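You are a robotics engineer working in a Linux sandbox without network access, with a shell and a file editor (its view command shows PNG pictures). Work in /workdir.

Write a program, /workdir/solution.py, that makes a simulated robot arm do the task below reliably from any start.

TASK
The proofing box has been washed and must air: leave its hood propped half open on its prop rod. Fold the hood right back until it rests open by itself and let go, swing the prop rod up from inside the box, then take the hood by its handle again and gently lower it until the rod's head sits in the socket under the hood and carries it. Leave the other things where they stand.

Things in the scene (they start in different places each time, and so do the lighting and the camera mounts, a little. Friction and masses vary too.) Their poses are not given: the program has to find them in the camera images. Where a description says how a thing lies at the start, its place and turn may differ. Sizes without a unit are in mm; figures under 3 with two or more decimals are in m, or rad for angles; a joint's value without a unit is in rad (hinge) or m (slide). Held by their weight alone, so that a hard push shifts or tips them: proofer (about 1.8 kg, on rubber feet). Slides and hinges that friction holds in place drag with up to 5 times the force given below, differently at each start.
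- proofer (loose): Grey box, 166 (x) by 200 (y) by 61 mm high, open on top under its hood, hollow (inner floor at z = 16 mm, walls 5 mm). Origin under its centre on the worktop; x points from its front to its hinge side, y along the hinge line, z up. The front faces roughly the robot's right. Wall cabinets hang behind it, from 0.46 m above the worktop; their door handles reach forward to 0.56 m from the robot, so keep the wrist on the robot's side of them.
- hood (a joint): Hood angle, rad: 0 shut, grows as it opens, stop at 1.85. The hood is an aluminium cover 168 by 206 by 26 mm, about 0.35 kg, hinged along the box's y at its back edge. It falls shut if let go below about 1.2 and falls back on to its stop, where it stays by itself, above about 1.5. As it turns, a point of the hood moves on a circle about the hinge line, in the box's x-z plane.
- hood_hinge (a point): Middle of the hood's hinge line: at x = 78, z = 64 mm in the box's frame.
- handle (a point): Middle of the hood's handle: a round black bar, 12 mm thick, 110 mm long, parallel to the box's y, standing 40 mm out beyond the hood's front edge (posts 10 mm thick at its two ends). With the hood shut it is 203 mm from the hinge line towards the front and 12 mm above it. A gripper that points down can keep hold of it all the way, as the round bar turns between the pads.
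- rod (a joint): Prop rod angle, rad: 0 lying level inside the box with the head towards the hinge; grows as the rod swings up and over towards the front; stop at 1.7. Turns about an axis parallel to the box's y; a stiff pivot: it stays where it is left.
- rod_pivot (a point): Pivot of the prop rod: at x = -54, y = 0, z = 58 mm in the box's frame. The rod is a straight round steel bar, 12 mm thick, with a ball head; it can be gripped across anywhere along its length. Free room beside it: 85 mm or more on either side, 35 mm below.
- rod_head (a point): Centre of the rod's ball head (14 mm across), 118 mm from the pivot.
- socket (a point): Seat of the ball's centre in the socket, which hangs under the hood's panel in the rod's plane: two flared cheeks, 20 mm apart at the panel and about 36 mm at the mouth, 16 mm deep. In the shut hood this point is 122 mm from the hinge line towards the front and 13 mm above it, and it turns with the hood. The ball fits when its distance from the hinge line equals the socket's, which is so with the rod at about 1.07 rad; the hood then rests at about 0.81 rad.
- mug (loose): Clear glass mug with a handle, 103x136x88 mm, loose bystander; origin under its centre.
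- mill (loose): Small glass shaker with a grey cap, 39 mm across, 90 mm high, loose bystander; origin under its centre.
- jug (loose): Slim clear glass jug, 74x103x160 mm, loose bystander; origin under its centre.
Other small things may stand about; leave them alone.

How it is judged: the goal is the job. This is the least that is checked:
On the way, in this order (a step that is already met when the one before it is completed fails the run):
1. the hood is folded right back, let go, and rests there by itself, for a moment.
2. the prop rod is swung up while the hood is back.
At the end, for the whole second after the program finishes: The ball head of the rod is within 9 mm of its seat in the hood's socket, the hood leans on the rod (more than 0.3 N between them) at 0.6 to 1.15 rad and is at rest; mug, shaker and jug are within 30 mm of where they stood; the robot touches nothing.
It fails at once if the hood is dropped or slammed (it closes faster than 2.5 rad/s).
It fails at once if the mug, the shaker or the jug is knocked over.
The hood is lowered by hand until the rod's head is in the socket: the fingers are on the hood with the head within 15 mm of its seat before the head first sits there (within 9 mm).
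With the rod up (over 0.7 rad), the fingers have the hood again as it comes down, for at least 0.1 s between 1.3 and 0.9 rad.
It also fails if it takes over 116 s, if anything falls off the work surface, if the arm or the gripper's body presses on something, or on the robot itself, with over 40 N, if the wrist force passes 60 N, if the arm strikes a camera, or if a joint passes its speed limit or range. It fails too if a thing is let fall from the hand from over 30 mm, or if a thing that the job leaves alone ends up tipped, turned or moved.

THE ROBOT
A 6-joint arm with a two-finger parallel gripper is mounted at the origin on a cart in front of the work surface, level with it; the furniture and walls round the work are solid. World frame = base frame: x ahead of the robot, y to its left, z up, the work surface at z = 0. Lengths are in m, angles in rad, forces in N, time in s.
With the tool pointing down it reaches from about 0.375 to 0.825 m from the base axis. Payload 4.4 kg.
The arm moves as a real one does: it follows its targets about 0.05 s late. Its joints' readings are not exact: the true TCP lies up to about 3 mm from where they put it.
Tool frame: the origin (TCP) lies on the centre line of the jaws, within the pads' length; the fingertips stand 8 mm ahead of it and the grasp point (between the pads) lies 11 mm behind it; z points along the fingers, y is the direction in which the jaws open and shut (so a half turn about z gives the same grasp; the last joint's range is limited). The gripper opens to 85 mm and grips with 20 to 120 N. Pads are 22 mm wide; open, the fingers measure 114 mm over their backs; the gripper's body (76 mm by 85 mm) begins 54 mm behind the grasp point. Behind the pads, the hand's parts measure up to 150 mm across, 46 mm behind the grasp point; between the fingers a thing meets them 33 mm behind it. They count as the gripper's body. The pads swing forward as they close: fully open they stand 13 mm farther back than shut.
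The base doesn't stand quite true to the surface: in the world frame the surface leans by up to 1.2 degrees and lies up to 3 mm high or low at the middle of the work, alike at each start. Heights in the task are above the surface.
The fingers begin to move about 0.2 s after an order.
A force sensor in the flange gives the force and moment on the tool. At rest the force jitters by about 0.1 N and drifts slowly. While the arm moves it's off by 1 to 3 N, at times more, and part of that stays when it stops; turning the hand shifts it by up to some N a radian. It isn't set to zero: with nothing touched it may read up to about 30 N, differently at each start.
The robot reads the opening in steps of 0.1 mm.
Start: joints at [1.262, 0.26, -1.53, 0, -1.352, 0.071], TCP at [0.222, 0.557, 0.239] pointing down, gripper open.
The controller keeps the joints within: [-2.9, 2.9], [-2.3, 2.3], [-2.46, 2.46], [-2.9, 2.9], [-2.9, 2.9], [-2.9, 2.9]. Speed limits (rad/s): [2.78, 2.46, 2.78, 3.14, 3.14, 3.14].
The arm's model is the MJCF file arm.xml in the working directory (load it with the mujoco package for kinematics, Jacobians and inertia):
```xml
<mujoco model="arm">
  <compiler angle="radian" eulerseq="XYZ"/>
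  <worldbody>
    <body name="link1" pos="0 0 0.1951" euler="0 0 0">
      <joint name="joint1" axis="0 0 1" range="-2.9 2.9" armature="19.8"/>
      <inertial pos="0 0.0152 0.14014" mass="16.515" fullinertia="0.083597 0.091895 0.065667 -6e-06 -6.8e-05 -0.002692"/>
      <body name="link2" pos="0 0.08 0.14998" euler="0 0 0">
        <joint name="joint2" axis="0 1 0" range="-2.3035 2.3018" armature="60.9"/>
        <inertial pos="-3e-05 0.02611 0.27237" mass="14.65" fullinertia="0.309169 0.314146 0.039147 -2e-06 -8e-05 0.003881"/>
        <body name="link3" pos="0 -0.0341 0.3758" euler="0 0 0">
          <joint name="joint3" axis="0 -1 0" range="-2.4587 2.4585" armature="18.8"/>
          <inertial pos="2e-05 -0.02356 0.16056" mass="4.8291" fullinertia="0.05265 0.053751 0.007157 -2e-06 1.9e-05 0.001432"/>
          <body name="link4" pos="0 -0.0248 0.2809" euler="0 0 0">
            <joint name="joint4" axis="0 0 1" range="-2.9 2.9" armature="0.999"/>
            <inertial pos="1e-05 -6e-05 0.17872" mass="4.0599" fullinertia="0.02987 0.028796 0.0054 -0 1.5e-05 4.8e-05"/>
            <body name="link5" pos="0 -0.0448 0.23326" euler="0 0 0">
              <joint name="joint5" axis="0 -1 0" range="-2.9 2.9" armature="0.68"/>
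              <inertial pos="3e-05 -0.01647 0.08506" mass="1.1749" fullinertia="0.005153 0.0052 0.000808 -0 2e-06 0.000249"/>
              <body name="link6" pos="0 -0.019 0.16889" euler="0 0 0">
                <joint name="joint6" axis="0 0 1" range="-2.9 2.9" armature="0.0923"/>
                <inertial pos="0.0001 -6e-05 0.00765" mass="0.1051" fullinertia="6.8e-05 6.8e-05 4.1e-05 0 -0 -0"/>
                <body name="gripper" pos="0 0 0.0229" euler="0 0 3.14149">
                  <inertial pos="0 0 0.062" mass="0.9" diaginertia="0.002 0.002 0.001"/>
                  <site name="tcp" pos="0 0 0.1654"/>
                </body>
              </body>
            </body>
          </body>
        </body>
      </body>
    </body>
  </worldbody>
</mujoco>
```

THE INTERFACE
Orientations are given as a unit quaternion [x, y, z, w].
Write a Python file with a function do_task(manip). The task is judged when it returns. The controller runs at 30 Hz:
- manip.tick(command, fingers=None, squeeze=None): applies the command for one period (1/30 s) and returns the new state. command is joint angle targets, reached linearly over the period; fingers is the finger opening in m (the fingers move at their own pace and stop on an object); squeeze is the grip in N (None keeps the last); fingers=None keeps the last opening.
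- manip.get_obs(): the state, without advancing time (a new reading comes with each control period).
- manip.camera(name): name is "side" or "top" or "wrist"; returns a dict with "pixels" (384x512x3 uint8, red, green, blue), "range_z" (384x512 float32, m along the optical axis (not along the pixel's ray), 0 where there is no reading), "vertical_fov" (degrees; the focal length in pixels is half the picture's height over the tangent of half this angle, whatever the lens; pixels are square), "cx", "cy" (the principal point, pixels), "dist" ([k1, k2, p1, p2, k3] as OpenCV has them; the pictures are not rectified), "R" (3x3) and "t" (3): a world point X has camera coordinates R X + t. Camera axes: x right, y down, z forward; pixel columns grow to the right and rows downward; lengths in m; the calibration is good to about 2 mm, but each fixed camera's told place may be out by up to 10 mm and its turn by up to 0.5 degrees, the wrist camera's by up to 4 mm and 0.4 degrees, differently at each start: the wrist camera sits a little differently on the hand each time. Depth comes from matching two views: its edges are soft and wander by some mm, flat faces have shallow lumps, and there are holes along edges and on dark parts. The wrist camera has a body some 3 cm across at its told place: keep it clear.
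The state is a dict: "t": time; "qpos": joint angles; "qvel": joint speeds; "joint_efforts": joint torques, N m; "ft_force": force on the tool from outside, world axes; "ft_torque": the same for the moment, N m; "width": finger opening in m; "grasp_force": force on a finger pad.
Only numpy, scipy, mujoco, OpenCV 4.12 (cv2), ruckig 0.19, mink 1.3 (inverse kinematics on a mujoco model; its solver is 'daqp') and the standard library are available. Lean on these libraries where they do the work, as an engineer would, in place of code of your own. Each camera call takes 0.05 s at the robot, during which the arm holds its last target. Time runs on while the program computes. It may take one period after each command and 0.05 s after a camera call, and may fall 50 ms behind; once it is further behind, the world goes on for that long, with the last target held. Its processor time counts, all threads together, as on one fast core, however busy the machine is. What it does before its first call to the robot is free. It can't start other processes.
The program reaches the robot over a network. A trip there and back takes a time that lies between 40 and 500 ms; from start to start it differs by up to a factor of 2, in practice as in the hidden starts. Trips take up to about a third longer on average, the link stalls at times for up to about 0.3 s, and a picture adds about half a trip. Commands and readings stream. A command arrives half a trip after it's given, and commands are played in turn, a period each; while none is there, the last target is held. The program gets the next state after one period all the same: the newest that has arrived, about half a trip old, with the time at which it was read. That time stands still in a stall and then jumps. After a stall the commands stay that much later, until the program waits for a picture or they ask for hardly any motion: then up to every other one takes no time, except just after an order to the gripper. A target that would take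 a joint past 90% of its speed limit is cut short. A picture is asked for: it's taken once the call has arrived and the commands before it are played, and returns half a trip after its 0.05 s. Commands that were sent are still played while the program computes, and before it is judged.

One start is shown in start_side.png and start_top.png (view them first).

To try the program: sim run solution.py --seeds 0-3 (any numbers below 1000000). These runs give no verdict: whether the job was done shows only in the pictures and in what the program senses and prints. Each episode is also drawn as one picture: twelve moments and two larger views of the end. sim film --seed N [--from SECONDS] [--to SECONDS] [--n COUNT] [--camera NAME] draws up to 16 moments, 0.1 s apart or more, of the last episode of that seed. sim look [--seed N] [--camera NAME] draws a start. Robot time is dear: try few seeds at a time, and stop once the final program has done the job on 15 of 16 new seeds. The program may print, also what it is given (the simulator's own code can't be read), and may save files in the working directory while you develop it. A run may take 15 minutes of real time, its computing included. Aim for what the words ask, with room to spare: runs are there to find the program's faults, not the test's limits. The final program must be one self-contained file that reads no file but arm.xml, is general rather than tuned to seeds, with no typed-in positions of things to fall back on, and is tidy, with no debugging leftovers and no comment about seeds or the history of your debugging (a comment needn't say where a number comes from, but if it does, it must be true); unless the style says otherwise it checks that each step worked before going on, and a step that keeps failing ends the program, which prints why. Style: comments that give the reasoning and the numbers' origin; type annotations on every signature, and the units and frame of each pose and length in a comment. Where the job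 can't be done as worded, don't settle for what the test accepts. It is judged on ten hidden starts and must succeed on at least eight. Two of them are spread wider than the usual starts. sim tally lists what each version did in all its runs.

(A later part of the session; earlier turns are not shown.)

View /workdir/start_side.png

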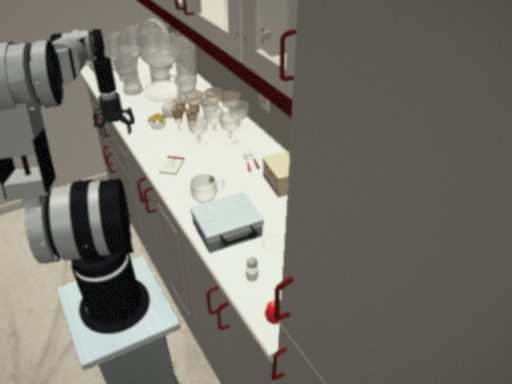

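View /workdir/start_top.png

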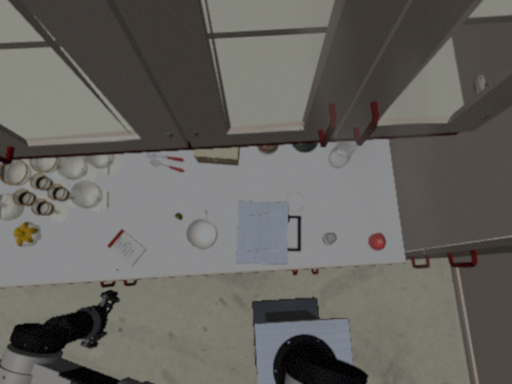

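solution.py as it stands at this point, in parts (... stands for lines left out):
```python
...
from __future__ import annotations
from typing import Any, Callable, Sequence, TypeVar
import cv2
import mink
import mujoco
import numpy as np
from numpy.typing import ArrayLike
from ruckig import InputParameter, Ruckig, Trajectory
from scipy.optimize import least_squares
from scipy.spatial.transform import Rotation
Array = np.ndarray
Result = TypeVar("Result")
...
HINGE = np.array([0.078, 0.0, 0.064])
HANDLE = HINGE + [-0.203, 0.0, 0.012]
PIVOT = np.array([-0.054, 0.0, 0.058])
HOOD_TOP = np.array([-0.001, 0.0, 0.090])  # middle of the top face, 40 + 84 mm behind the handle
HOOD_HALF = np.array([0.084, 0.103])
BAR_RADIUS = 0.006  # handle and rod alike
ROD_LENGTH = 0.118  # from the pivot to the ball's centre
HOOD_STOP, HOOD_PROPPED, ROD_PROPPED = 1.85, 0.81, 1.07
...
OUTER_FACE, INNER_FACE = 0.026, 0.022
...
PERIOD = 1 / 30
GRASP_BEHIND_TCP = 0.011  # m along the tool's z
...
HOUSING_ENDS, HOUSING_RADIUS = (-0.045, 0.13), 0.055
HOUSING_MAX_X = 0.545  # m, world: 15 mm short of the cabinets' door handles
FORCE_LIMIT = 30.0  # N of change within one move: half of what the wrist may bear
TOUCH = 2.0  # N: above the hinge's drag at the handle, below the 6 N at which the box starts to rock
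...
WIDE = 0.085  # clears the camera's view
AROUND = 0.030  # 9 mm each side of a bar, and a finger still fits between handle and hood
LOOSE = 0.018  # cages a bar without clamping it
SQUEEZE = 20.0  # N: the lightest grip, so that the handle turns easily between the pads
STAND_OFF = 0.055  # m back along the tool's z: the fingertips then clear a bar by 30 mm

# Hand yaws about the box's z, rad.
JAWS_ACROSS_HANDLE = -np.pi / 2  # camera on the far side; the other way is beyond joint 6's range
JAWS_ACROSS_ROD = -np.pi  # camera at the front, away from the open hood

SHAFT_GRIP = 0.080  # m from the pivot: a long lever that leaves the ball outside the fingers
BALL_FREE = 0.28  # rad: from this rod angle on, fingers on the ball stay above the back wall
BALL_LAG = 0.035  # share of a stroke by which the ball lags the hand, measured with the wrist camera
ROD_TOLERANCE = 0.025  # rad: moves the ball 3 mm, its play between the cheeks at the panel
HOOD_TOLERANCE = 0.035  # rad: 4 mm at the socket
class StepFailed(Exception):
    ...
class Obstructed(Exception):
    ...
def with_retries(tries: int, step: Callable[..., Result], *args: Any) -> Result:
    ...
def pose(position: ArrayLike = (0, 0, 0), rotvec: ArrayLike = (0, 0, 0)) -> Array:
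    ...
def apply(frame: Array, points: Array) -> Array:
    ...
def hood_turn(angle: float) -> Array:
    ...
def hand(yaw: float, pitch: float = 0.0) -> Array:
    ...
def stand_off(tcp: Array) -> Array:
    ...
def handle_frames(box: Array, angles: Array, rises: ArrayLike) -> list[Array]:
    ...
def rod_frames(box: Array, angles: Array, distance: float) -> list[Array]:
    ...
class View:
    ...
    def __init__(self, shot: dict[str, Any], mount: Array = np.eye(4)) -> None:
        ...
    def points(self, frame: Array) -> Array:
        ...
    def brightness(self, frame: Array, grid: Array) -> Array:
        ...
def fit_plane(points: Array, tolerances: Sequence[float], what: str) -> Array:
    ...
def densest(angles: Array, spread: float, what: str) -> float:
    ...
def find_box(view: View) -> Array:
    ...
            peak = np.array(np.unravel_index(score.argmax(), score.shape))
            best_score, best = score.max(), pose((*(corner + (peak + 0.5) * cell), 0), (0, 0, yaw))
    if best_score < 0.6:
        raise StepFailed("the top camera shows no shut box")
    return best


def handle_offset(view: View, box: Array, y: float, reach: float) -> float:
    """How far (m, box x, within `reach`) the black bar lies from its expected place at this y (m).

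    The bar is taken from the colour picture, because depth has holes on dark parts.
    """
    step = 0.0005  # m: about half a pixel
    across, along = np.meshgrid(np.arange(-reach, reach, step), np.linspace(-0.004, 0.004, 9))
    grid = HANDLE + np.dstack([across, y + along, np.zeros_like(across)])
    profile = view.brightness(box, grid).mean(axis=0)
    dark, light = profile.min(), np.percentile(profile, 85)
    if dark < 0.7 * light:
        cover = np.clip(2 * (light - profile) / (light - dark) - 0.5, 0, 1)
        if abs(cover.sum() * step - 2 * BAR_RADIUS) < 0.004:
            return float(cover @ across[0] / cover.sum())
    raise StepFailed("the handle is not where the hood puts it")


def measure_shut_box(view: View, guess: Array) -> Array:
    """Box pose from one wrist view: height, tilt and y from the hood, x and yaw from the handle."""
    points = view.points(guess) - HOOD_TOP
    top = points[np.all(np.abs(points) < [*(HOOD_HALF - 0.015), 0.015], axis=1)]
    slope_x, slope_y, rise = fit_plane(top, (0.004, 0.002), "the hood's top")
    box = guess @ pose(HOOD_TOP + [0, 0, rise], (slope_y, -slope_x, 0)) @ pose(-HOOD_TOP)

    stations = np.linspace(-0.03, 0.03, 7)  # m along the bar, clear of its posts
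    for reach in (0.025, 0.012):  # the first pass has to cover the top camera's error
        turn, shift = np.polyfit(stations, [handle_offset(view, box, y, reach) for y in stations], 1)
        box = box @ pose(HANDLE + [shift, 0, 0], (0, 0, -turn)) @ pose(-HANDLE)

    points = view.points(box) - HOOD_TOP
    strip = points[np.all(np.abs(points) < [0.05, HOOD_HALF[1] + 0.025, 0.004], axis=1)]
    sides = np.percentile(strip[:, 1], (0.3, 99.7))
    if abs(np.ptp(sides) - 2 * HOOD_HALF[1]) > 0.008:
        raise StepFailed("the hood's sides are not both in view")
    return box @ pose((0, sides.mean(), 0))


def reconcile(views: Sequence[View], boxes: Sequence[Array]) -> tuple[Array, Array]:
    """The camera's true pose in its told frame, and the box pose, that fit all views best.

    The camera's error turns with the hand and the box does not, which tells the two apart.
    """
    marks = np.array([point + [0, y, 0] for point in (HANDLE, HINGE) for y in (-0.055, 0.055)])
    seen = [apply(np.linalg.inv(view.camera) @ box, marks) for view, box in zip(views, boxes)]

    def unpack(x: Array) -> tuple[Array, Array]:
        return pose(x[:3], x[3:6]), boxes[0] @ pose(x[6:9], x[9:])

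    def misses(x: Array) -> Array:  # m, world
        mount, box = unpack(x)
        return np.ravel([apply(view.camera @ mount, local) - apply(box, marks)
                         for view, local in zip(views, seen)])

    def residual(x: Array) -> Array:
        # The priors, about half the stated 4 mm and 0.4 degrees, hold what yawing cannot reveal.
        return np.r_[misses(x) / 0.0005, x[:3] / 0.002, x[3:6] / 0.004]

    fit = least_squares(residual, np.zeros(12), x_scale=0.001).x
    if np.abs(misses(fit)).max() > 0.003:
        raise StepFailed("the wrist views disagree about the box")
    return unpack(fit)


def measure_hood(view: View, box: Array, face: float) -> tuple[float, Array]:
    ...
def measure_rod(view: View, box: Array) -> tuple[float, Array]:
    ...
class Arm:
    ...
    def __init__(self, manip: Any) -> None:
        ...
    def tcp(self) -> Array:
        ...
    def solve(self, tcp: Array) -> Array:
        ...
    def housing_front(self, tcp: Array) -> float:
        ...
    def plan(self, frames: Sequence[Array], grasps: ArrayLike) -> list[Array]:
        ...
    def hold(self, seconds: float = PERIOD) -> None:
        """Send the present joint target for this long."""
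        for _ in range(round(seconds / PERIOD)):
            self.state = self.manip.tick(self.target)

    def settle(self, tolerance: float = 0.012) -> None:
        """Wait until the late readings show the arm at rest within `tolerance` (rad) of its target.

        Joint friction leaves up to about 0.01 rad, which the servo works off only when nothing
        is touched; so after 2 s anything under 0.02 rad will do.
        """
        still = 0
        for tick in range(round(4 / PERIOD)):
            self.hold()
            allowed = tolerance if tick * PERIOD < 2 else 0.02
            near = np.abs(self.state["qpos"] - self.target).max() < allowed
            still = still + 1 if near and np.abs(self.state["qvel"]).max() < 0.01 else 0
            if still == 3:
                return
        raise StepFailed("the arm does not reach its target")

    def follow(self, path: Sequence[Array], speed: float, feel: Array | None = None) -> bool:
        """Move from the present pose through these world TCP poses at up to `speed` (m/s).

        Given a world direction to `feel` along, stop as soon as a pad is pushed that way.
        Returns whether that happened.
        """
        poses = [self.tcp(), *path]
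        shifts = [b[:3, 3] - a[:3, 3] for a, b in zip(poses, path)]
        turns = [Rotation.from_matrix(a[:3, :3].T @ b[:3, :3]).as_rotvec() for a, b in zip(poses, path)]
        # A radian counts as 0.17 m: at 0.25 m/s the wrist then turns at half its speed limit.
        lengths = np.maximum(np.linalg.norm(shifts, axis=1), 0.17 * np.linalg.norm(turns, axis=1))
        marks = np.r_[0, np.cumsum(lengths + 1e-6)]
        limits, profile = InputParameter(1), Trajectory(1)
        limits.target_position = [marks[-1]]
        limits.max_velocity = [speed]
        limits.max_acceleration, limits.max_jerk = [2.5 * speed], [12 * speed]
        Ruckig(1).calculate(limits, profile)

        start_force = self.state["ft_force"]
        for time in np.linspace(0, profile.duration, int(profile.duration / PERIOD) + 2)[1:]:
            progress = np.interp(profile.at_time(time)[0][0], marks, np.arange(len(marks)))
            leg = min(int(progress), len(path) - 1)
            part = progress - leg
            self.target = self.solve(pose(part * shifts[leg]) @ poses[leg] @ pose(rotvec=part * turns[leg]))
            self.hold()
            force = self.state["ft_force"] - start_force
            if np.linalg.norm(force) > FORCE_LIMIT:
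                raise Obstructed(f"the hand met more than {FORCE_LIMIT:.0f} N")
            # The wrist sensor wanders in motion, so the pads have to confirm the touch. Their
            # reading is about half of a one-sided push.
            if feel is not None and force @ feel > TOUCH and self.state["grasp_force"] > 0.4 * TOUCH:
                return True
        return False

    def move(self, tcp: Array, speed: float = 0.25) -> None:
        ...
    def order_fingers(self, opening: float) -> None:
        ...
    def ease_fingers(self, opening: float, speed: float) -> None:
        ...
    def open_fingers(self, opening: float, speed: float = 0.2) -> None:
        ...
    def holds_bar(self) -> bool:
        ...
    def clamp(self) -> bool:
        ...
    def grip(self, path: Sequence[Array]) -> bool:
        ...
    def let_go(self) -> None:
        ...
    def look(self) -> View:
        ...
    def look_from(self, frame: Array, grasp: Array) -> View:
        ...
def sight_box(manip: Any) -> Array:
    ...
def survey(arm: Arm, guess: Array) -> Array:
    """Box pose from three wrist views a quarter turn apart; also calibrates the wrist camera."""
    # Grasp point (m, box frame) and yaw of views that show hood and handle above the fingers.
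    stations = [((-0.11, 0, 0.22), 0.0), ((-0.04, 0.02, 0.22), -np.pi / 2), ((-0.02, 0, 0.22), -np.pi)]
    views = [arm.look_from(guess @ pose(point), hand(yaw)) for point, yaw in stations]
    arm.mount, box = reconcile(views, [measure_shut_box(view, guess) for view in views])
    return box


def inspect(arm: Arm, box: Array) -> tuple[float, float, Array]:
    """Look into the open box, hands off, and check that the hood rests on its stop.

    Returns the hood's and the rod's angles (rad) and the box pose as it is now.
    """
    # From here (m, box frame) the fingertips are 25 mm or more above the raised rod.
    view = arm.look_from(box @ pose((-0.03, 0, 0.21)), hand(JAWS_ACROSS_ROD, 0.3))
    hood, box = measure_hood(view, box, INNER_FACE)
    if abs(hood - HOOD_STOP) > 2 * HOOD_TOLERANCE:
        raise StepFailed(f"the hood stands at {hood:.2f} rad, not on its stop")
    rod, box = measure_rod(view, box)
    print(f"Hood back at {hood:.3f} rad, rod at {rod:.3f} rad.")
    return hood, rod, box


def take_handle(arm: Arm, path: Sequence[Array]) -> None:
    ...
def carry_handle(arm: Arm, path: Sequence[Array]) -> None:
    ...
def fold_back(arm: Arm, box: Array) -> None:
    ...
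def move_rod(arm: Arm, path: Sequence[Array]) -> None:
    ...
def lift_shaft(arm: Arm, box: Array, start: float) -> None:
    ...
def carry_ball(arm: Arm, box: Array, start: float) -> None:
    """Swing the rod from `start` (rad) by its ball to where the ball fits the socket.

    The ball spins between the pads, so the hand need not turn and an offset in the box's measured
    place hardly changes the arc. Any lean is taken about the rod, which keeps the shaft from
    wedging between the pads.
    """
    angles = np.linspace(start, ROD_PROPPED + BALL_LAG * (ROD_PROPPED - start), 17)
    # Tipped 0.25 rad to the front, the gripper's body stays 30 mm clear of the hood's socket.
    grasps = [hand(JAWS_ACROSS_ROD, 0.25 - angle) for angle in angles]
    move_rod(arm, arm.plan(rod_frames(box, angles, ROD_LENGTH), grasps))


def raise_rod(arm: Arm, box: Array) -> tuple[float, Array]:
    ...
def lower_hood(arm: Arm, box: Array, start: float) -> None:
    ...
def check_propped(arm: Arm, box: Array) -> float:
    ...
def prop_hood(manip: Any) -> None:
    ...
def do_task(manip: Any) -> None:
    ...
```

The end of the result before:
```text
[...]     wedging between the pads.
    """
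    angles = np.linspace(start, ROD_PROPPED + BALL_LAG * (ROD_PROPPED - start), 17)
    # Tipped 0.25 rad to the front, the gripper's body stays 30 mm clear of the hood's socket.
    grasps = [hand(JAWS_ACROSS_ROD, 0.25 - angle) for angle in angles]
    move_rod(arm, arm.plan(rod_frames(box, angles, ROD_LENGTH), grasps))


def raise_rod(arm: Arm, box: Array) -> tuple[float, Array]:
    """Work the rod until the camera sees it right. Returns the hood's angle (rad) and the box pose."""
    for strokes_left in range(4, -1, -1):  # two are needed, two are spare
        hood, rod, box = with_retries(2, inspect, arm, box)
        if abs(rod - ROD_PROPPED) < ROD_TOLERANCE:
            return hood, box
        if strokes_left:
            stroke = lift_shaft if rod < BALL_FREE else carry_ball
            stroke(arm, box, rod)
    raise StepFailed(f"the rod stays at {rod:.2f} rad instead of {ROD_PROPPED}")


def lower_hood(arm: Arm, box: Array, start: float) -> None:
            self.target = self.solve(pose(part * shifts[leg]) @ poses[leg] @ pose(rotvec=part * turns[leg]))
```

```bash
cd /workdir; python - <<'E'
s=open('solution.py').read()
def R(a,b):
    global s
    assert s.count(a)==1,(a,s.count(a)); s=s.replace(a,b)
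R("""            self.target = self.solve(pose(part * shifts[leg]) @ poses[leg] @ pose(rotvec=part * turns[leg]))
""","""            tcp = pose(part * shifts[leg]) @ poses[leg] @ pose(rotvec=part * turns[leg])
            self.target = self.solve(tcp)
""")
R("""which the servo works off only when nothing
        is touched; so after""","""which the servo does not work off under load;
        so after""")
R("the other way is beyond joint 6's range","the other way meets joint 6's limit")
R("are 25 mm or more above","are about 25 mm above")
R("stays 30 mm clear of the hood's socket","stays about 30 mm clear of the socket")
R("    stations = np.linspace(-0.03, 0.03, 7)  # m along the bar, clear of its posts","    stations = np.linspace(-0.03, 0.03, 7)  # m along the bar, clear of its posts")
R("    marks = np.array([point + [0, y, 0]","    # Four points (m, box frame) that span the hood, so that shifts and turns both count.\n    marks = np.array([point + [0, y, 0]")
open('solution.py','w').write(s)
E
sim run solution.py --seeds 100-103; sim run solution.py --seeds 104-107
```

```text
seed 100: ran (78.86 s, 0.12 s of it while the program computed)
  peaks (forces smoothed over 0.04 s; joint_speed as a share of its limit): {'wrist_N': 10.83, 'joint_speed': 0.53}
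  printed:
    Hood back at 1.848 rad, rod at 0.040 rad.
    Hood back at 1.848 rad, rod at 0.376 rad.
    Hood back at 1.847 rad, rod at 1.090 rad.
    Done: the hood rests on the rod at 0.801 rad.
seed 101: ran (83.78 s, 0.18 s of it while the program computed)
  peaks (forces smoothed over 0.04 s; joint_speed as a share of its limit): {'wrist_N': 13.99, 'joint_speed': 0.53}
  printed:
    Hood back at 1.849 rad, rod at 0.009 rad.
    Hood back at 1.849 rad, rod at 0.382 rad.
    Hood back at 1.847 rad, rod at 1.070 rad.
    Done: the hood rests on the rod at 0.806 rad.
seed 102: ran (78.64 s, 0.09 s of it while the program computed)
  peaks (forces smoothed over 0.04 s; joint_speed as a share of its limit): {'wrist_N': 12.93, 'joint_speed': 0.53}
  printed:
    Hood back at 1.847 rad, rod at 0.032 rad.
    Hood back at 1.847 rad, rod at 0.379 rad.
    Hood back at 1.848 rad, rod at 1.057 rad.
    Done: the hood rests on the rod at 0.808 rad.
seed 103: ran (21.07 s, 0.09 s of it while the program computed)
  peaks (forces smoothed over 0.04 s; joint_speed as a share of its limit): {'wrist_N': 2.05, 'joint_speed': 0.51}
  printed:
    Trying again: the handle is not where the hood puts it.
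    Stopped: the handle is not where the hood puts it.
seed 100 drawn, picture: /workdir/pics/film_31_100.png
seed 101 drawn, picture: /workdir/pics/film_31_101.png
seed 102 drawn, picture: /workdir/pics/film_31_102.png
seed 103 drawn, picture: /workdir/pics/film_31_103.png
4 run
seed 104: ran (85.63 s, 0.13 s of it while the program computed)
  peaks (forces smoothed over 0.04 s; joint_speed as a share of its limit): {'wrist_N': 17.36, 'joint_speed': 0.54}
  printed:
    Hood back at 1.849 rad, rod at 0.014 rad.
    Hood back at 1.847 rad, rod at 0.376 rad.
    Hood back at 1.848 rad, rod at 1.076 rad.
    Done: the hood rests on the rod at 0.803 rad.
seed 105: ran (84.12 s, 0.07 s of it while the program computed)
  peaks (forces smoothed over 0.04 s; joint_speed as a share of its limit): {'wrist_N': 19.88, 'joint_speed': 0.54}
  printed:
    Hood back at 1.847 rad, rod at 0.016 rad.
    Hood back at 1.846 rad, rod at 0.384 rad.
    Hood back at 1.847 rad, rod at 1.066 rad.
    Done: the hood rests on the rod at 0.805 rad.
seed 106: ran (84.94 s, 0.06 s of it while the program computed)
  peaks (forces smoothed over 0.04 s; joint_speed as a share of its limit): {'wrist_N': 10.66, 'joint_speed': 0.54}
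  printed:
    Hood back at 1.848 rad, rod at 0.038 rad.
    Hood back at 1.847 rad, rod at 0.377 rad.
    Hood back at 1.848 rad, rod at 1.070 rad.
    Done: the hood rests on the rod at 0.805 rad.
seed 107: ran (82.66 s, 0.11 s of it while the program computed)
  peaks (forces smoothed over 0.04 s; joint_speed as a share of its limit): {'wrist_N': 11.25, 'joint_speed': 0.53}
  printed:
    Hood back at 1.848 rad, rod at 0.017 rad.
    Hood back at 1.848 rad, rod at 0.373 rad.
    Hood back at 1.850 rad, rod at 1.065 rad.
    Done: the hood rests on the rod at 0.809 rad.
seed 104 drawn, picture: /workdir/pics/film_35_104.png
seed 105 drawn, picture: /workdir/pics/film_35_105.png
seed 106 drawn, picture: /workdir/pics/film_35_106.png
seed 107 drawn, picture: /workdir/pics/film_35_107.png
4 run
```

```bash
cd /workdir; cat solution.py dev/wrap.txt > dev/run.py; sim run dev/run.py --seeds 103; cat > dev/h.py <<'E'
import sys,pickle,glob,os;sys.path.insert(0,'.')
import solution as S;from solution import *
np.set_printoptions(precision=0,suppress=True,linewidth=200)
f=max(glob.glob('data/r_*'),key=os.path.getmtime);d=pickle.load(open(f,'rb'));g=find_box(View(d['v'][0]));print(f,g[:3,3]*1e3,np.degrees(np.arctan2(g[1,0],g[0,0])))
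for c in d['v'][1:4]:
    v=View(c)
    try: b=measure_shut_box(v,g);print(b[:3,3]*1e3)
    except StepFailed as e:
        print(e)
        for y in(-.03,0,.03):
            a,l=np.meshgrid(np.arange(-.025,.025,.0015),np.linspace(-.004,.004,9));print(v.brightness(g,HANDLE+np.dstack([a,y+l,0*a])).mean(0))
cv2.imwrite('pics/m.png',np.hstack([c['pixels'][...,::-1] for c in d['v'][:4]]))
E
python dev/h.py
```

View /workdir/pics/m.png

```text
seed 103: ran (20.97 s)
  peaks (forces smoothed over 0.04 s; joint_speed as a share of its limit): {'wrist_N': 2.05, 'joint_speed': 0.51}
  printed:
    Trying again: the handle is not where the hood puts it.
    Stopped: the handle is not where the hood puts it.
    saved data/r_0.1461_0.6123.pkl t 19.125
seed 103 drawn, picture: /workdir/pics/film_36_103.png
1 run
data/r_0.1461_0.6123.pkl [492.  32.   0.] 89.99999999999999
[493.  15.  -0.]
[489.  17.  -1.]
the handle is not where the hood puts it
[168. 168. 168. 163.  99.  55.  56.  60.  61.  56.  53.  63. 140. 169. 169. 169. 169. 169. 169. 169. 169. 169. 169. 169. 169. 169. 170. 170. 146.  98.  85.  86.  87.  87.]
[168. 168. 168. 169. 160.  92.  53.  57.  64.  62.  56.  54.  69. 148. 170. 169. 169. 169. 170. 170. 170. 170. 170. 170. 170. 170. 170. 171. 170. 171. 170. 171. 171. 171.]
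[168. 168. 168. 168. 169. 152.  74.  54.  59.  66.  62.  55.  53.  84. 156. 170. 169. 170. 170. 170. 170. 170. 170. 170. 170. 170. 170. 170. 170. 171. 171. 171. 171. 171.]
```

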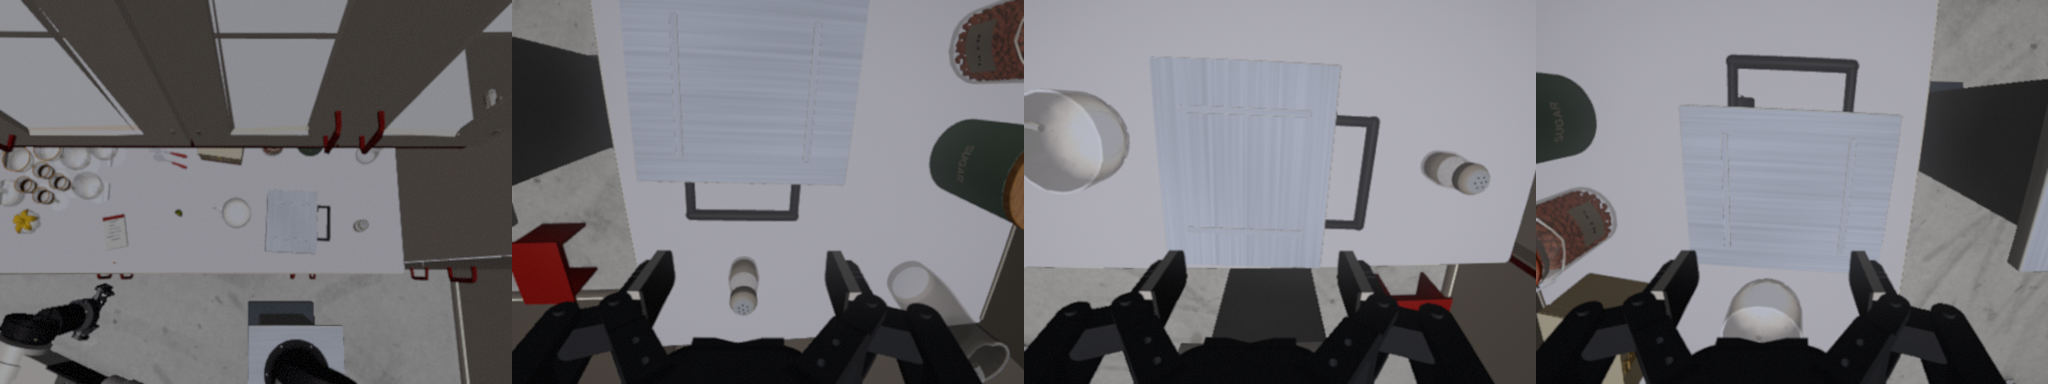

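```bash
cd /workdir; python - <<'E'
s=open('solution.py').read()
def R(a,b):
    global s
    assert s.count(a)==1,(a,s.count(a)); s=s.replace(a,b)
R('''def handle_offset(view: View, box: Array, y: float, reach: float) -> float:
    """How far (m, box x, within `reach`) the black bar lies from its expected place at this y (m).
''','''def outline_offset(view: View, box: Array) -> Array:
    """How far (m, box x and y) the shut hood's front and sides lie from their expected places."""
    reach = 0.035  # m: covers the top camera's 10 mm and 0.5 degrees, and the wrist camera's error
    x, y, z = (view.points(box) - HOOD_TOP).T
    top = (np.abs(z) < 0.004) & (np.abs(x) < HOOD_HALF[0] + reach) & (np.abs(y) < HOOD_HALF[1] + reach)
    sides = np.percentile(y[top & (np.abs(x) < 0.04)], (0.3, 99.7))
    if abs(np.ptp(sides) - 2 * HOOD_HALF[1]) > 0.01:
        raise StepFailed("the hood's sides are not both in view")
    front = np.percentile(x[top & (np.abs(y) < 0.04)], 0.3)
    return np.array([front + HOOD_HALF[0], sides.mean()])


def handle_offset(view: View, box: Array, y: float) -> float:
    """How far (m, box x) the black bar lies from its expected place at this y (m).
''')
R("    step = 0.0005  # m: about half a pixel\n","    reach, step = 0.014, 0.0005  # m: short of the black knob on the box's front; half a pixel\n")
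a=s.index("    stations = np.linspace(-0.03");b=s.index("def reconcile")
s=s[:a]+'''    box = box @ pose((*outline_offset(view, box), 0))

    stations = np.linspace(-0.03, 0.03, 7)  # m along the bar, clear of its posts
    for _ in range(2):  # the second pass has the bar square and centred in its window
        turn, shift = np.polyfit(stations, [handle_offset(view, box, y) for y in stations], 1)
        box = box @ pose(HANDLE + [shift, 0, 0], (0, 0, -turn)) @ pose(-HANDLE)
    return box @ pose((0, outline_offset(view, box)[1], 0))


'''+s[b:]
s=s.replace("@ pose(-HOOD_TOP)\n\n    box = box @ pose((*outline","@ pose(-HOOD_TOP)\n    box = box @ pose((*outline")
R('''    views = [arm.look_from(guess @ pose(point), hand(yaw)) for point, yaw in stations]
    arm.mount, box = reconcile(views, [measure_shut_box(view, guess) for view in views])
''','''    views, boxes = [], []
    for point, yaw in stations:
        views.append(arm.look_from(guess @ pose(point), hand(yaw)))
        guess = measure_shut_box(views[-1], guess)
        boxes.append(guess)
    arm.mount, box = reconcile(views, boxes)
''')
open('solution.py','w').write(s)
E
cat > dev/h.py <<'E'
import sys,pickle,glob,os;sys.path.insert(0,'.')
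from solution import *
from multiprocessing import Pool
np.set_printoptions(precision=1,suppress=True,linewidth=200)
def one(f):
    rng=np.random.default_rng(0)
    d=pickle.load(open(f,'rb'));g=find_box(View(d['v'][0]));vs=[View(c) for c in d['v'][1:4]]
    m,b=reconcile(vs,[measure_shut_box(v,g) for v in vs]);e=np.linalg.inv(b)@g;bad=0;w=0
    for v in vs:
        b0=measure_shut_box(v,g)
        for k in range(6):
            try: w=max(w,np.abs(apply(np.linalg.inv(b0)@measure_shut_box(v,b@pose((*rng.choice([-.024,.024],2),rng.uniform(-.006,.006)),(0,0,rng.choice([-.06,.06])))),HINGE)-HINGE).max())
            except StepFailed as x: bad+=1;print(x)
    return f,'coarse err',e[:2,3]*1e3,round(np.degrees(e[1,0]),1),'fails',bad,'spread mm %.2f'%(w*1e3)
with Pool(4) as P:
    for r in P.map(one,glob.glob('data/r_*')):print(*r)
E
OMP_NUM_THREADS=1 python dev/h.py
```

```text
data/r_0.1390_0.6030.pkl coarse err [-6.4 11.3] 1.7 fails 0 spread mm 0.09
data/r_0.1448_0.5875.pkl coarse err [-4.2  2.6] -0.4 fails 0 spread mm 0.19
data/r_0.1866_0.5952.pkl coarse err [0.1 7.3] 0.2 fails 0 spread mm 0.09
data/r_0.1223_0.5855.pkl coarse err [-8.5  2.6] 0.2 fails 0 spread mm 0.13
data/r_0.1674_0.5917.pkl coarse err [-3.6  1.6] 0.4 fails 0 spread mm 0.17
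data/r_0.1661_0.5902.pkl coarse err [-4.8 -5.8] -0.9 fails 0 spread mm 0.13
data/r_0.1172_0.6118.pkl coarse err [-1.7 -8.7] -1.5 fails 0 spread mm 0.13
data/r_0.1579_0.5689.pkl coarse err [7. 6.] 0.8 fails 0 spread mm 0.26
data/r_0.1461_0.6123.pkl coarse err [13.8  0. ] 2.5 fails 0 spread mm 0.19
data/r_0.1289_0.5824.pkl coarse err [-5.9  1.6] -1.6 fails 0 spread mm 0.10
data/r_0.1904_0.5848.pkl coarse err [-12.2   2.7] -1.8 fails 0 spread mm 0.21
data/r_0.1634_0.6077.pkl coarse err [-2.3 -1.3] 0.1 fails 0 spread mm 0.10
data/r_0.1511_0.5882.pkl coarse err [-13.6   2. ] -0.4 fails 0 spread mm 0.13
```

```bash
cd /workdir; for r in 200-203 204-207; do sim run solution.py --seeds $r | grep -v -e drawn -e printed; done
```

```text
seed 200: ran (88.68 s, 0.13 s of it while the program computed)
  peaks (forces smoothed over 0.04 s; joint_speed as a share of its limit): {'wrist_N': 19.28, 'joint_speed': 0.54}
    Hood back at 1.850 rad, rod at 0.014 rad.
    Hood back at 1.849 rad, rod at 0.403 rad.
    Hood back at 1.849 rad, rod at 1.074 rad.
    Done: the hood rests on the rod at 0.804 rad.
seed 201: ran (82.63 s, 0.12 s of it while the program computed)
  peaks (forces smoothed over 0.04 s; joint_speed as a share of its limit): {'wrist_N': 12.01, 'joint_speed': 0.56}
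    Hood back at 1.848 rad, rod at 0.030 rad.
    Hood back at 1.848 rad, rod at 0.395 rad.
    Hood back at 1.847 rad, rod at 1.072 rad.
    Done: the hood rests on the rod at 0.803 rad.
seed 202: ran (84.63 s, 0.18 s of it while the program computed)
  peaks (forces smoothed over 0.04 s; joint_speed as a share of its limit): {'wrist_N': 20.23, 'joint_speed': 0.54}
    Hood back at 1.846 rad, rod at 0.013 rad.
    Hood back at 1.847 rad, rod at 0.405 rad.
    Hood back at 1.848 rad, rod at 1.069 rad.
    Done: the hood rests on the rod at 0.805 rad.
seed 203: ran (86.88 s)
  peaks (forces smoothed over 0.04 s; joint_speed as a share of its limit): {'wrist_N': 24.09, 'joint_speed': 0.56}
    Hood back at 1.847 rad, rod at 0.014 rad.
    Hood back at 1.848 rad, rod at 0.415 rad.
    Hood back at 1.847 rad, rod at 1.082 rad.
    Done: the hood rests on the rod at 0.804 rad.
4 run
seed 204: ran (78.84 s, 0.18 s of it while the program computed)
  peaks (forces smoothed over 0.04 s; joint_speed as a share of its limit): {'wrist_N': 11.99, 'joint_speed': 0.52}
    Hood back at 1.844 rad, rod at 0.002 rad.
    Hood back at 1.846 rad, rod at 0.376 rad.
    Hood back at 1.845 rad, rod at 1.095 rad.
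    Done: the hood rests on the rod at 0.800 rad.
seed 205: ran (85.45 s, 0.16 s of it while the program computed)
  peaks (forces smoothed over 0.04 s; joint_speed as a share of its limit): {'wrist_N': 14.94, 'joint_speed': 0.53}
    Hood back at 1.844 rad, rod at 0.017 rad.
    Hood back at 1.845 rad, rod at 0.399 rad.
    Hood back at 1.846 rad, rod at 1.079 rad.
    Done: the hood rests on the rod at 0.806 rad.
seed 206: ran (79.27 s, 0.3 s of it while the program computed)
  peaks (forces smoothed over 0.04 s; joint_speed as a share of its limit): {'wrist_N': 14.7, 'joint_speed': 0.52}
    Hood back at 1.846 rad, rod at 0.040 rad.
    Hood back at 1.847 rad, rod at 0.323 rad.
    Hood back at 1.848 rad, rod at 1.072 rad.
    Done: the hood rests on the rod at 0.804 rad.
seed 207: ran (82.87 s, 0.2 s of it while the program computed)
  peaks (forces smoothed over 0.04 s; joint_speed as a share of its limit): {'wrist_N': 18.27, 'joint_speed': 0.54}
    Hood back at 1.848 rad, rod at 0.032 rad.
    Hood back at 1.850 rad, rod at 0.380 rad.
    Hood back at 1.849 rad, rod at 1.071 rad.
    Done: the hood rests on the rod at 0.803 rad.
4 run
```

```bash
cd /workdir; for r in 208-211 212-215; do sim run solution.py --seeds $r | grep -v -e drawn -e printed; done; python - <<'E'
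import cv2,glob,numpy as np
T=[];U=[]
for s in range(200,216):
    im=cv2.imread(glob.glob(f'pics/film_*_{s}.png')[0]);e=im[675:]
    T.append(cv2.resize(e[:,:600],(400,300)))
    st=cv2.resize(im[20:190,90:200],(165,255));en=cv2.resize(im[470:640,990:1100],(165,255));U.append(np.hstack([st,en]))
for n,A in(('m',T),('m2',U)):cv2.imwrite(f'pics/{n}.png',np.vstack([np.hstack(A[i:i+4]) for i in range(0,16,4)]))
E
sim tally solution.py
```

View /workdir/pics/m.png

View /workdir/pics/m2.png

```text
seed 208: ran (90.22 s, 0.23 s of it while the program computed)
  peaks (forces smoothed over 0.04 s; joint_speed as a share of its limit): {'wrist_N': 11.36, 'joint_speed': 0.54}
    Hood back at 1.847 rad, rod at 0.037 rad.
    Hood back at 1.845 rad, rod at 0.381 rad.
    Hood back at 1.845 rad, rod at 1.111 rad.
    Hood back at 1.845 rad, rod at 1.069 rad.
    Done: the hood rests on the rod at 0.806 rad.
seed 209: ran (88.44 s, 0.07 s of it while the program computed)
  peaks (forces smoothed over 0.04 s; joint_speed as a share of its limit): {'wrist_N': 10.86, 'joint_speed': 0.53}
    Hood back at 1.847 rad, rod at 0.003 rad.
    Hood back at 1.849 rad, rod at 0.374 rad.
    Hood back at 1.848 rad, rod at 1.034 rad.
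    Hood back at 1.848 rad, rod at 1.075 rad.
    Done: the hood rests on the rod at 0.804 rad.
seed 210: ran (80.05 s, 0.23 s of it while the program computed)
  peaks (forces smoothed over 0.04 s; joint_speed as a share of its limit): {'wrist_N': 16.43, 'joint_speed': 0.54}
    Hood back at 1.847 rad, rod at 0.001 rad.
    Hood back at 1.847 rad, rod at 0.383 rad.
    Hood back at 1.847 rad, rod at 1.069 rad.
    Done: the hood rests on the rod at 0.805 rad.
seed 211: ran (83.39 s, 0.15 s of it while the program computed)
  peaks (forces smoothed over 0.04 s; joint_speed as a share of its limit): {'wrist_N': 20.33, 'joint_speed': 0.52}
    Hood back at 1.849 rad, rod at 0.013 rad.
    Hood back at 1.847 rad, rod at 0.381 rad.
    Hood back at 1.848 rad, rod at 1.077 rad.
    Done: the hood rests on the rod at 0.801 rad.
4 run
seed 212: ran (82.93 s, 0.15 s of it while the program computed)
  peaks (forces smoothed over 0.04 s; joint_speed as a share of its limit): {'wrist_N': 16.59, 'joint_speed': 0.54}
    Hood back at 1.849 rad, rod at 0.007 rad.
    Hood back at 1.848 rad, rod at 0.389 rad.
    Hood back at 1.848 rad, rod at 1.065 rad.
    Done: the hood rests on the rod at 0.807 rad.
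seed 213: ran (87.35 s, 0.15 s of it while the program computed)
  peaks (forces smoothed over 0.04 s; joint_speed as a share of its limit): {'wrist_N': 22.5, 'joint_speed': 0.54}
    Hood back at 1.848 rad, rod at 0.016 rad.
    Hood back at 1.848 rad, rod at 0.382 rad.
    Hood back at 1.849 rad, rod at 1.071 rad.
    Done: the hood rests on the rod at 0.805 rad.
seed 214: ran (81.18 s, 0.23 s of it while the program computed)
  peaks (forces smoothed over 0.04 s; joint_speed as a share of its limit): {'wrist_N': 14.58, 'joint_speed': 0.52}
    Hood back at 1.846 rad, rod at 0.023 rad.
    Hood back at 1.846 rad, rod at 0.384 rad.
    Hood back at 1.846 rad, rod at 1.065 rad.
    Done: the hood rests on the rod at 0.808 rad.
seed 215: ran (85.67 s, 0.16 s of it while the program computed)
  peaks (forces smoothed over 0.04 s; joint_speed as a share of its limit): {'wrist_N': 12.7, 'joint_speed': 0.55}
    Hood back at 1.848 rad, rod at 0.021 rad.
    Hood back at 1.848 rad, rod at 0.385 rad.
    Hood back at 1.849 rad, rod at 1.077 rad.
    Done: the hood rests on the rod at 0.801 rad.
4 run
versions 1-2: 5 runs
version 3, dev/run.py: 1 runs, on seeds 1; peak wrist force 35 N, highest fall 0 mm, largest shift of a thing to be left alone 0 mm
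version 4, dev/run.py: 1 runs, on seeds 1; peak wrist force 19 N, highest fall 0 mm, largest shift of a thing to be left alone 0 mm
version 5, dev/run.py: 6 runs, on seeds 0-5; peak wrist force 33 N, highest fall 0 mm, largest shift of a thing to be left alone 0 mm
version 6, dev/run.py: 3 runs, on seeds 3-5; peak wrist force 20 N, highest fall 0 mm, largest shift of a thing to be left alone 0 mm
version 7, dev/rec.py: 1 runs, on seeds 2; peak wrist force 60 N, highest fall 0 mm, largest shift of a thing to be left alone 0 mm
version 8, dev/rec.py: 1 runs, on seeds 2; peak wrist force 39 N, highest fall 0 mm, largest shift of a thing to be left alone 0 mm
version 9, dev/run.py: 4 runs, on seeds 6-9; peak wrist force 19 N, highest fall 0 mm, largest shift of a thing to be left alone 0 mm
version 10, dev/run.py: 3 runs, on seeds 9-11; peak wrist force 21 N, highest fall 0 mm, largest shift of a thing to be left alone 0 mm
version 11, dev/run.py: 2 runs, on seeds 10-11; peak wrist force 22 N, highest fall 0 mm, largest shift of a thing to be left alone 0 mm
version 12, solution.py: 8 runs, on seeds 100-107; peak wrist force 20 N, highest fall 0 mm, largest shift of a thing to be left alone 0 mm
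version 13, dev/run.py: 1 runs, on seeds 103; peak wrist force 2 N, highest fall 0 mm, largest shift of a thing to be left alone 0 mm
version 14, solution.py as it stands: 16 runs, on seeds 200-215; peak wrist force 24 N, highest fall 0 mm, largest shift of a thing to be left alone 0 mm
```

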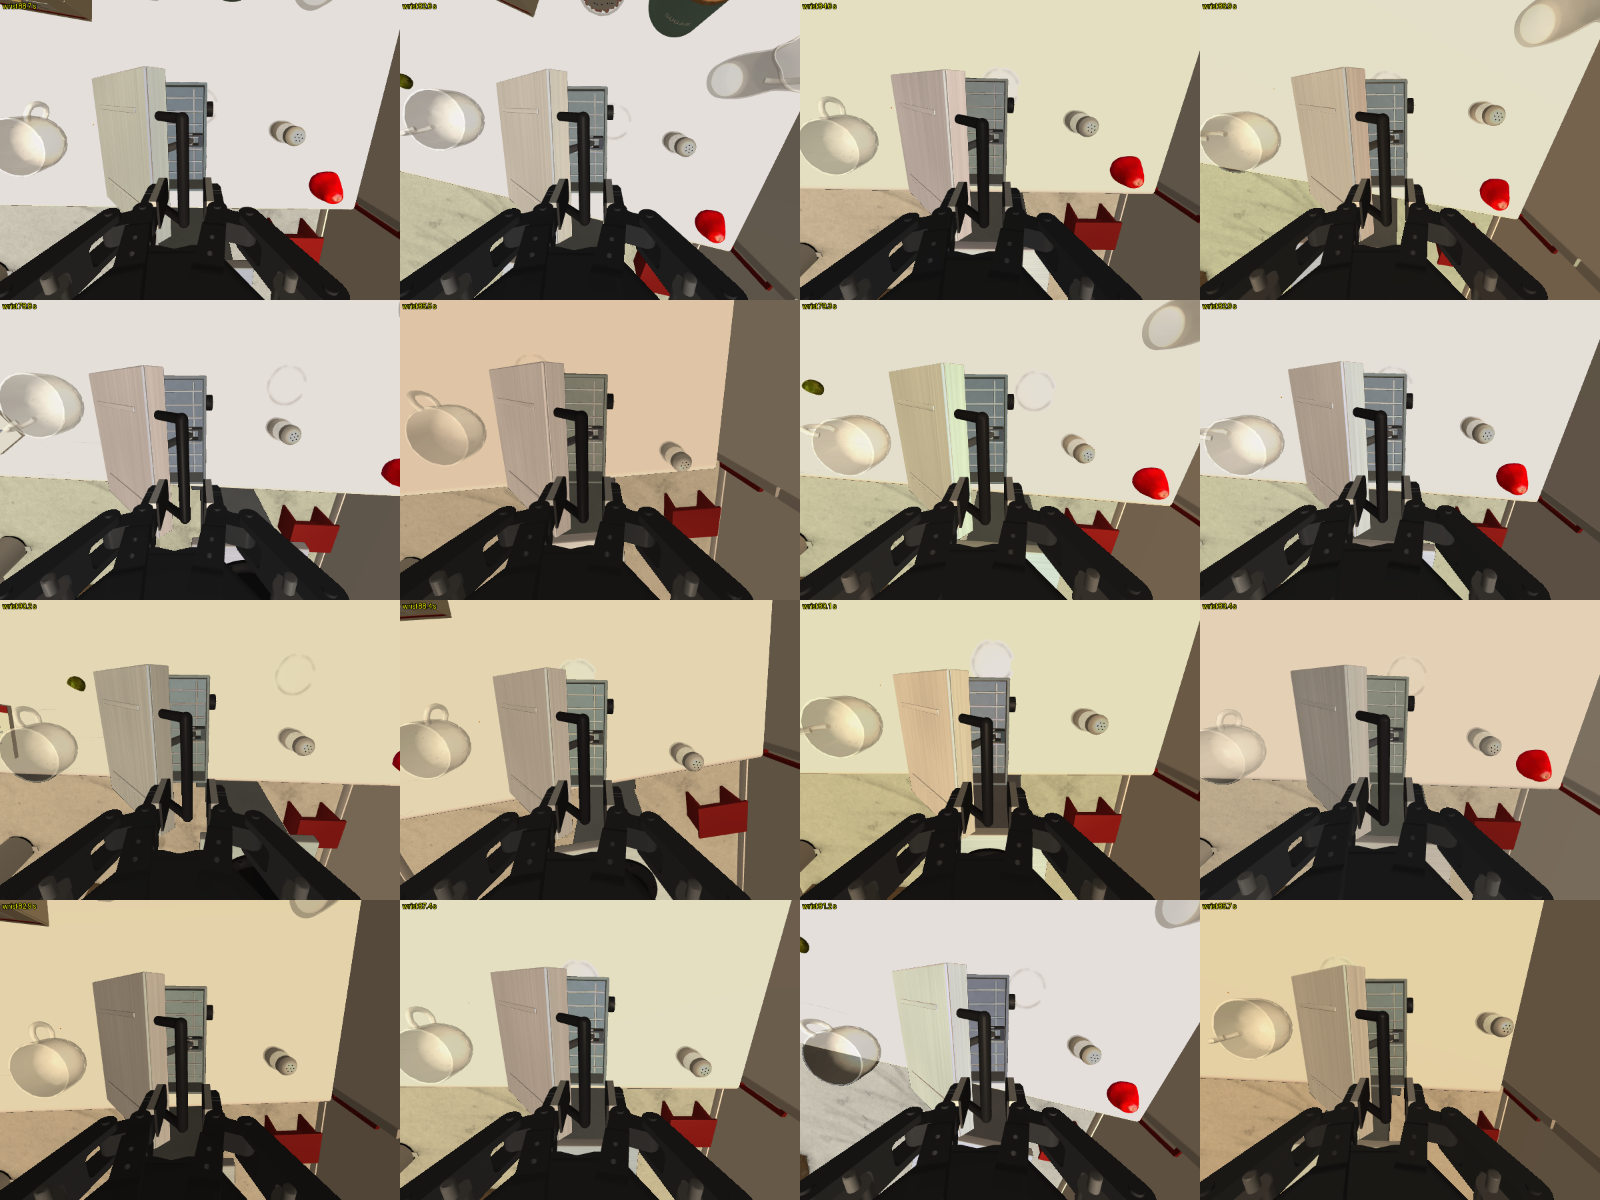

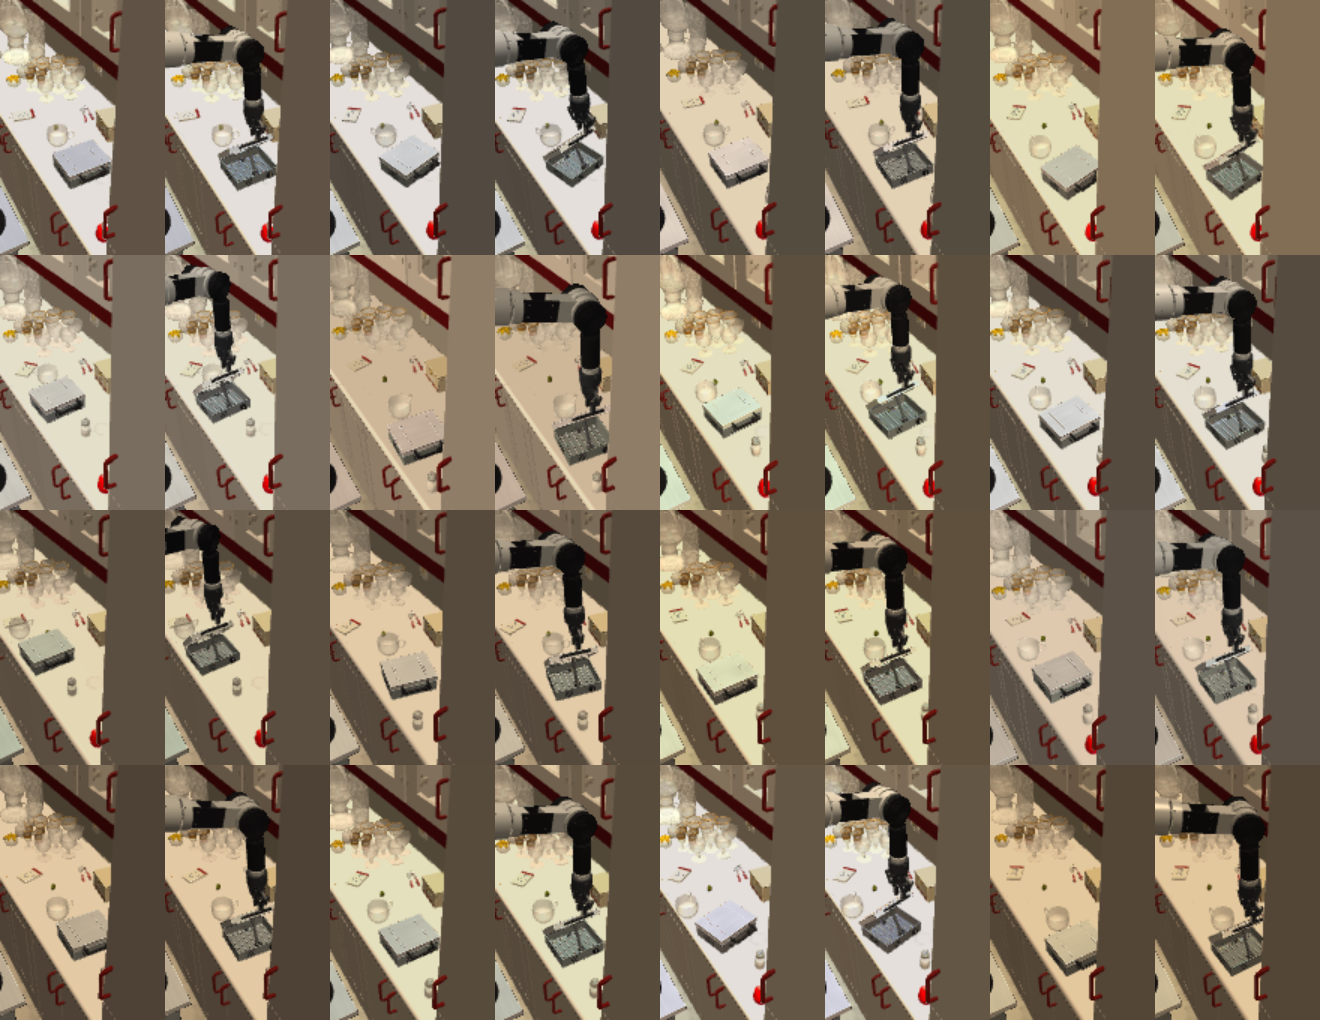

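```bash
cd /workdir; python - <<'E'
import ast,re
s=open('solution.py').read();t=ast.parse(s)
for n in ast.walk(t):
    if isinstance(n,ast.Lambda):print('lambda',n.lineno)
    if isinstance(n,ast.FunctionDef):
        if n.returns is None or any(a.annotation is None and a.arg!='self' for a in n.args.args):print('unannotated',n.name)
        if len(re.findall(r'\b'+n.name+r'\b',s))<2:print('single use',n.name)
for n in re.findall(r'\b[A-Z][A-Z_]{3,}\b',s):
    if s.count(n)<2:print('unused',n)
print(len(s.splitlines()),re.findall('seed|pickle|open\(',s))
E
rm -rf __pycache__; ls
```

```text
single use do_task
unused INTER_LINEAR
unused MORPH_CLOSE
unused BORDER_CONSTANT
663 []
arm.xml
data
dev
pics
solution.py
start_side.png
start_top.png
<stdin>:10: SyntaxWarning: invalid escape sequence '\('
```

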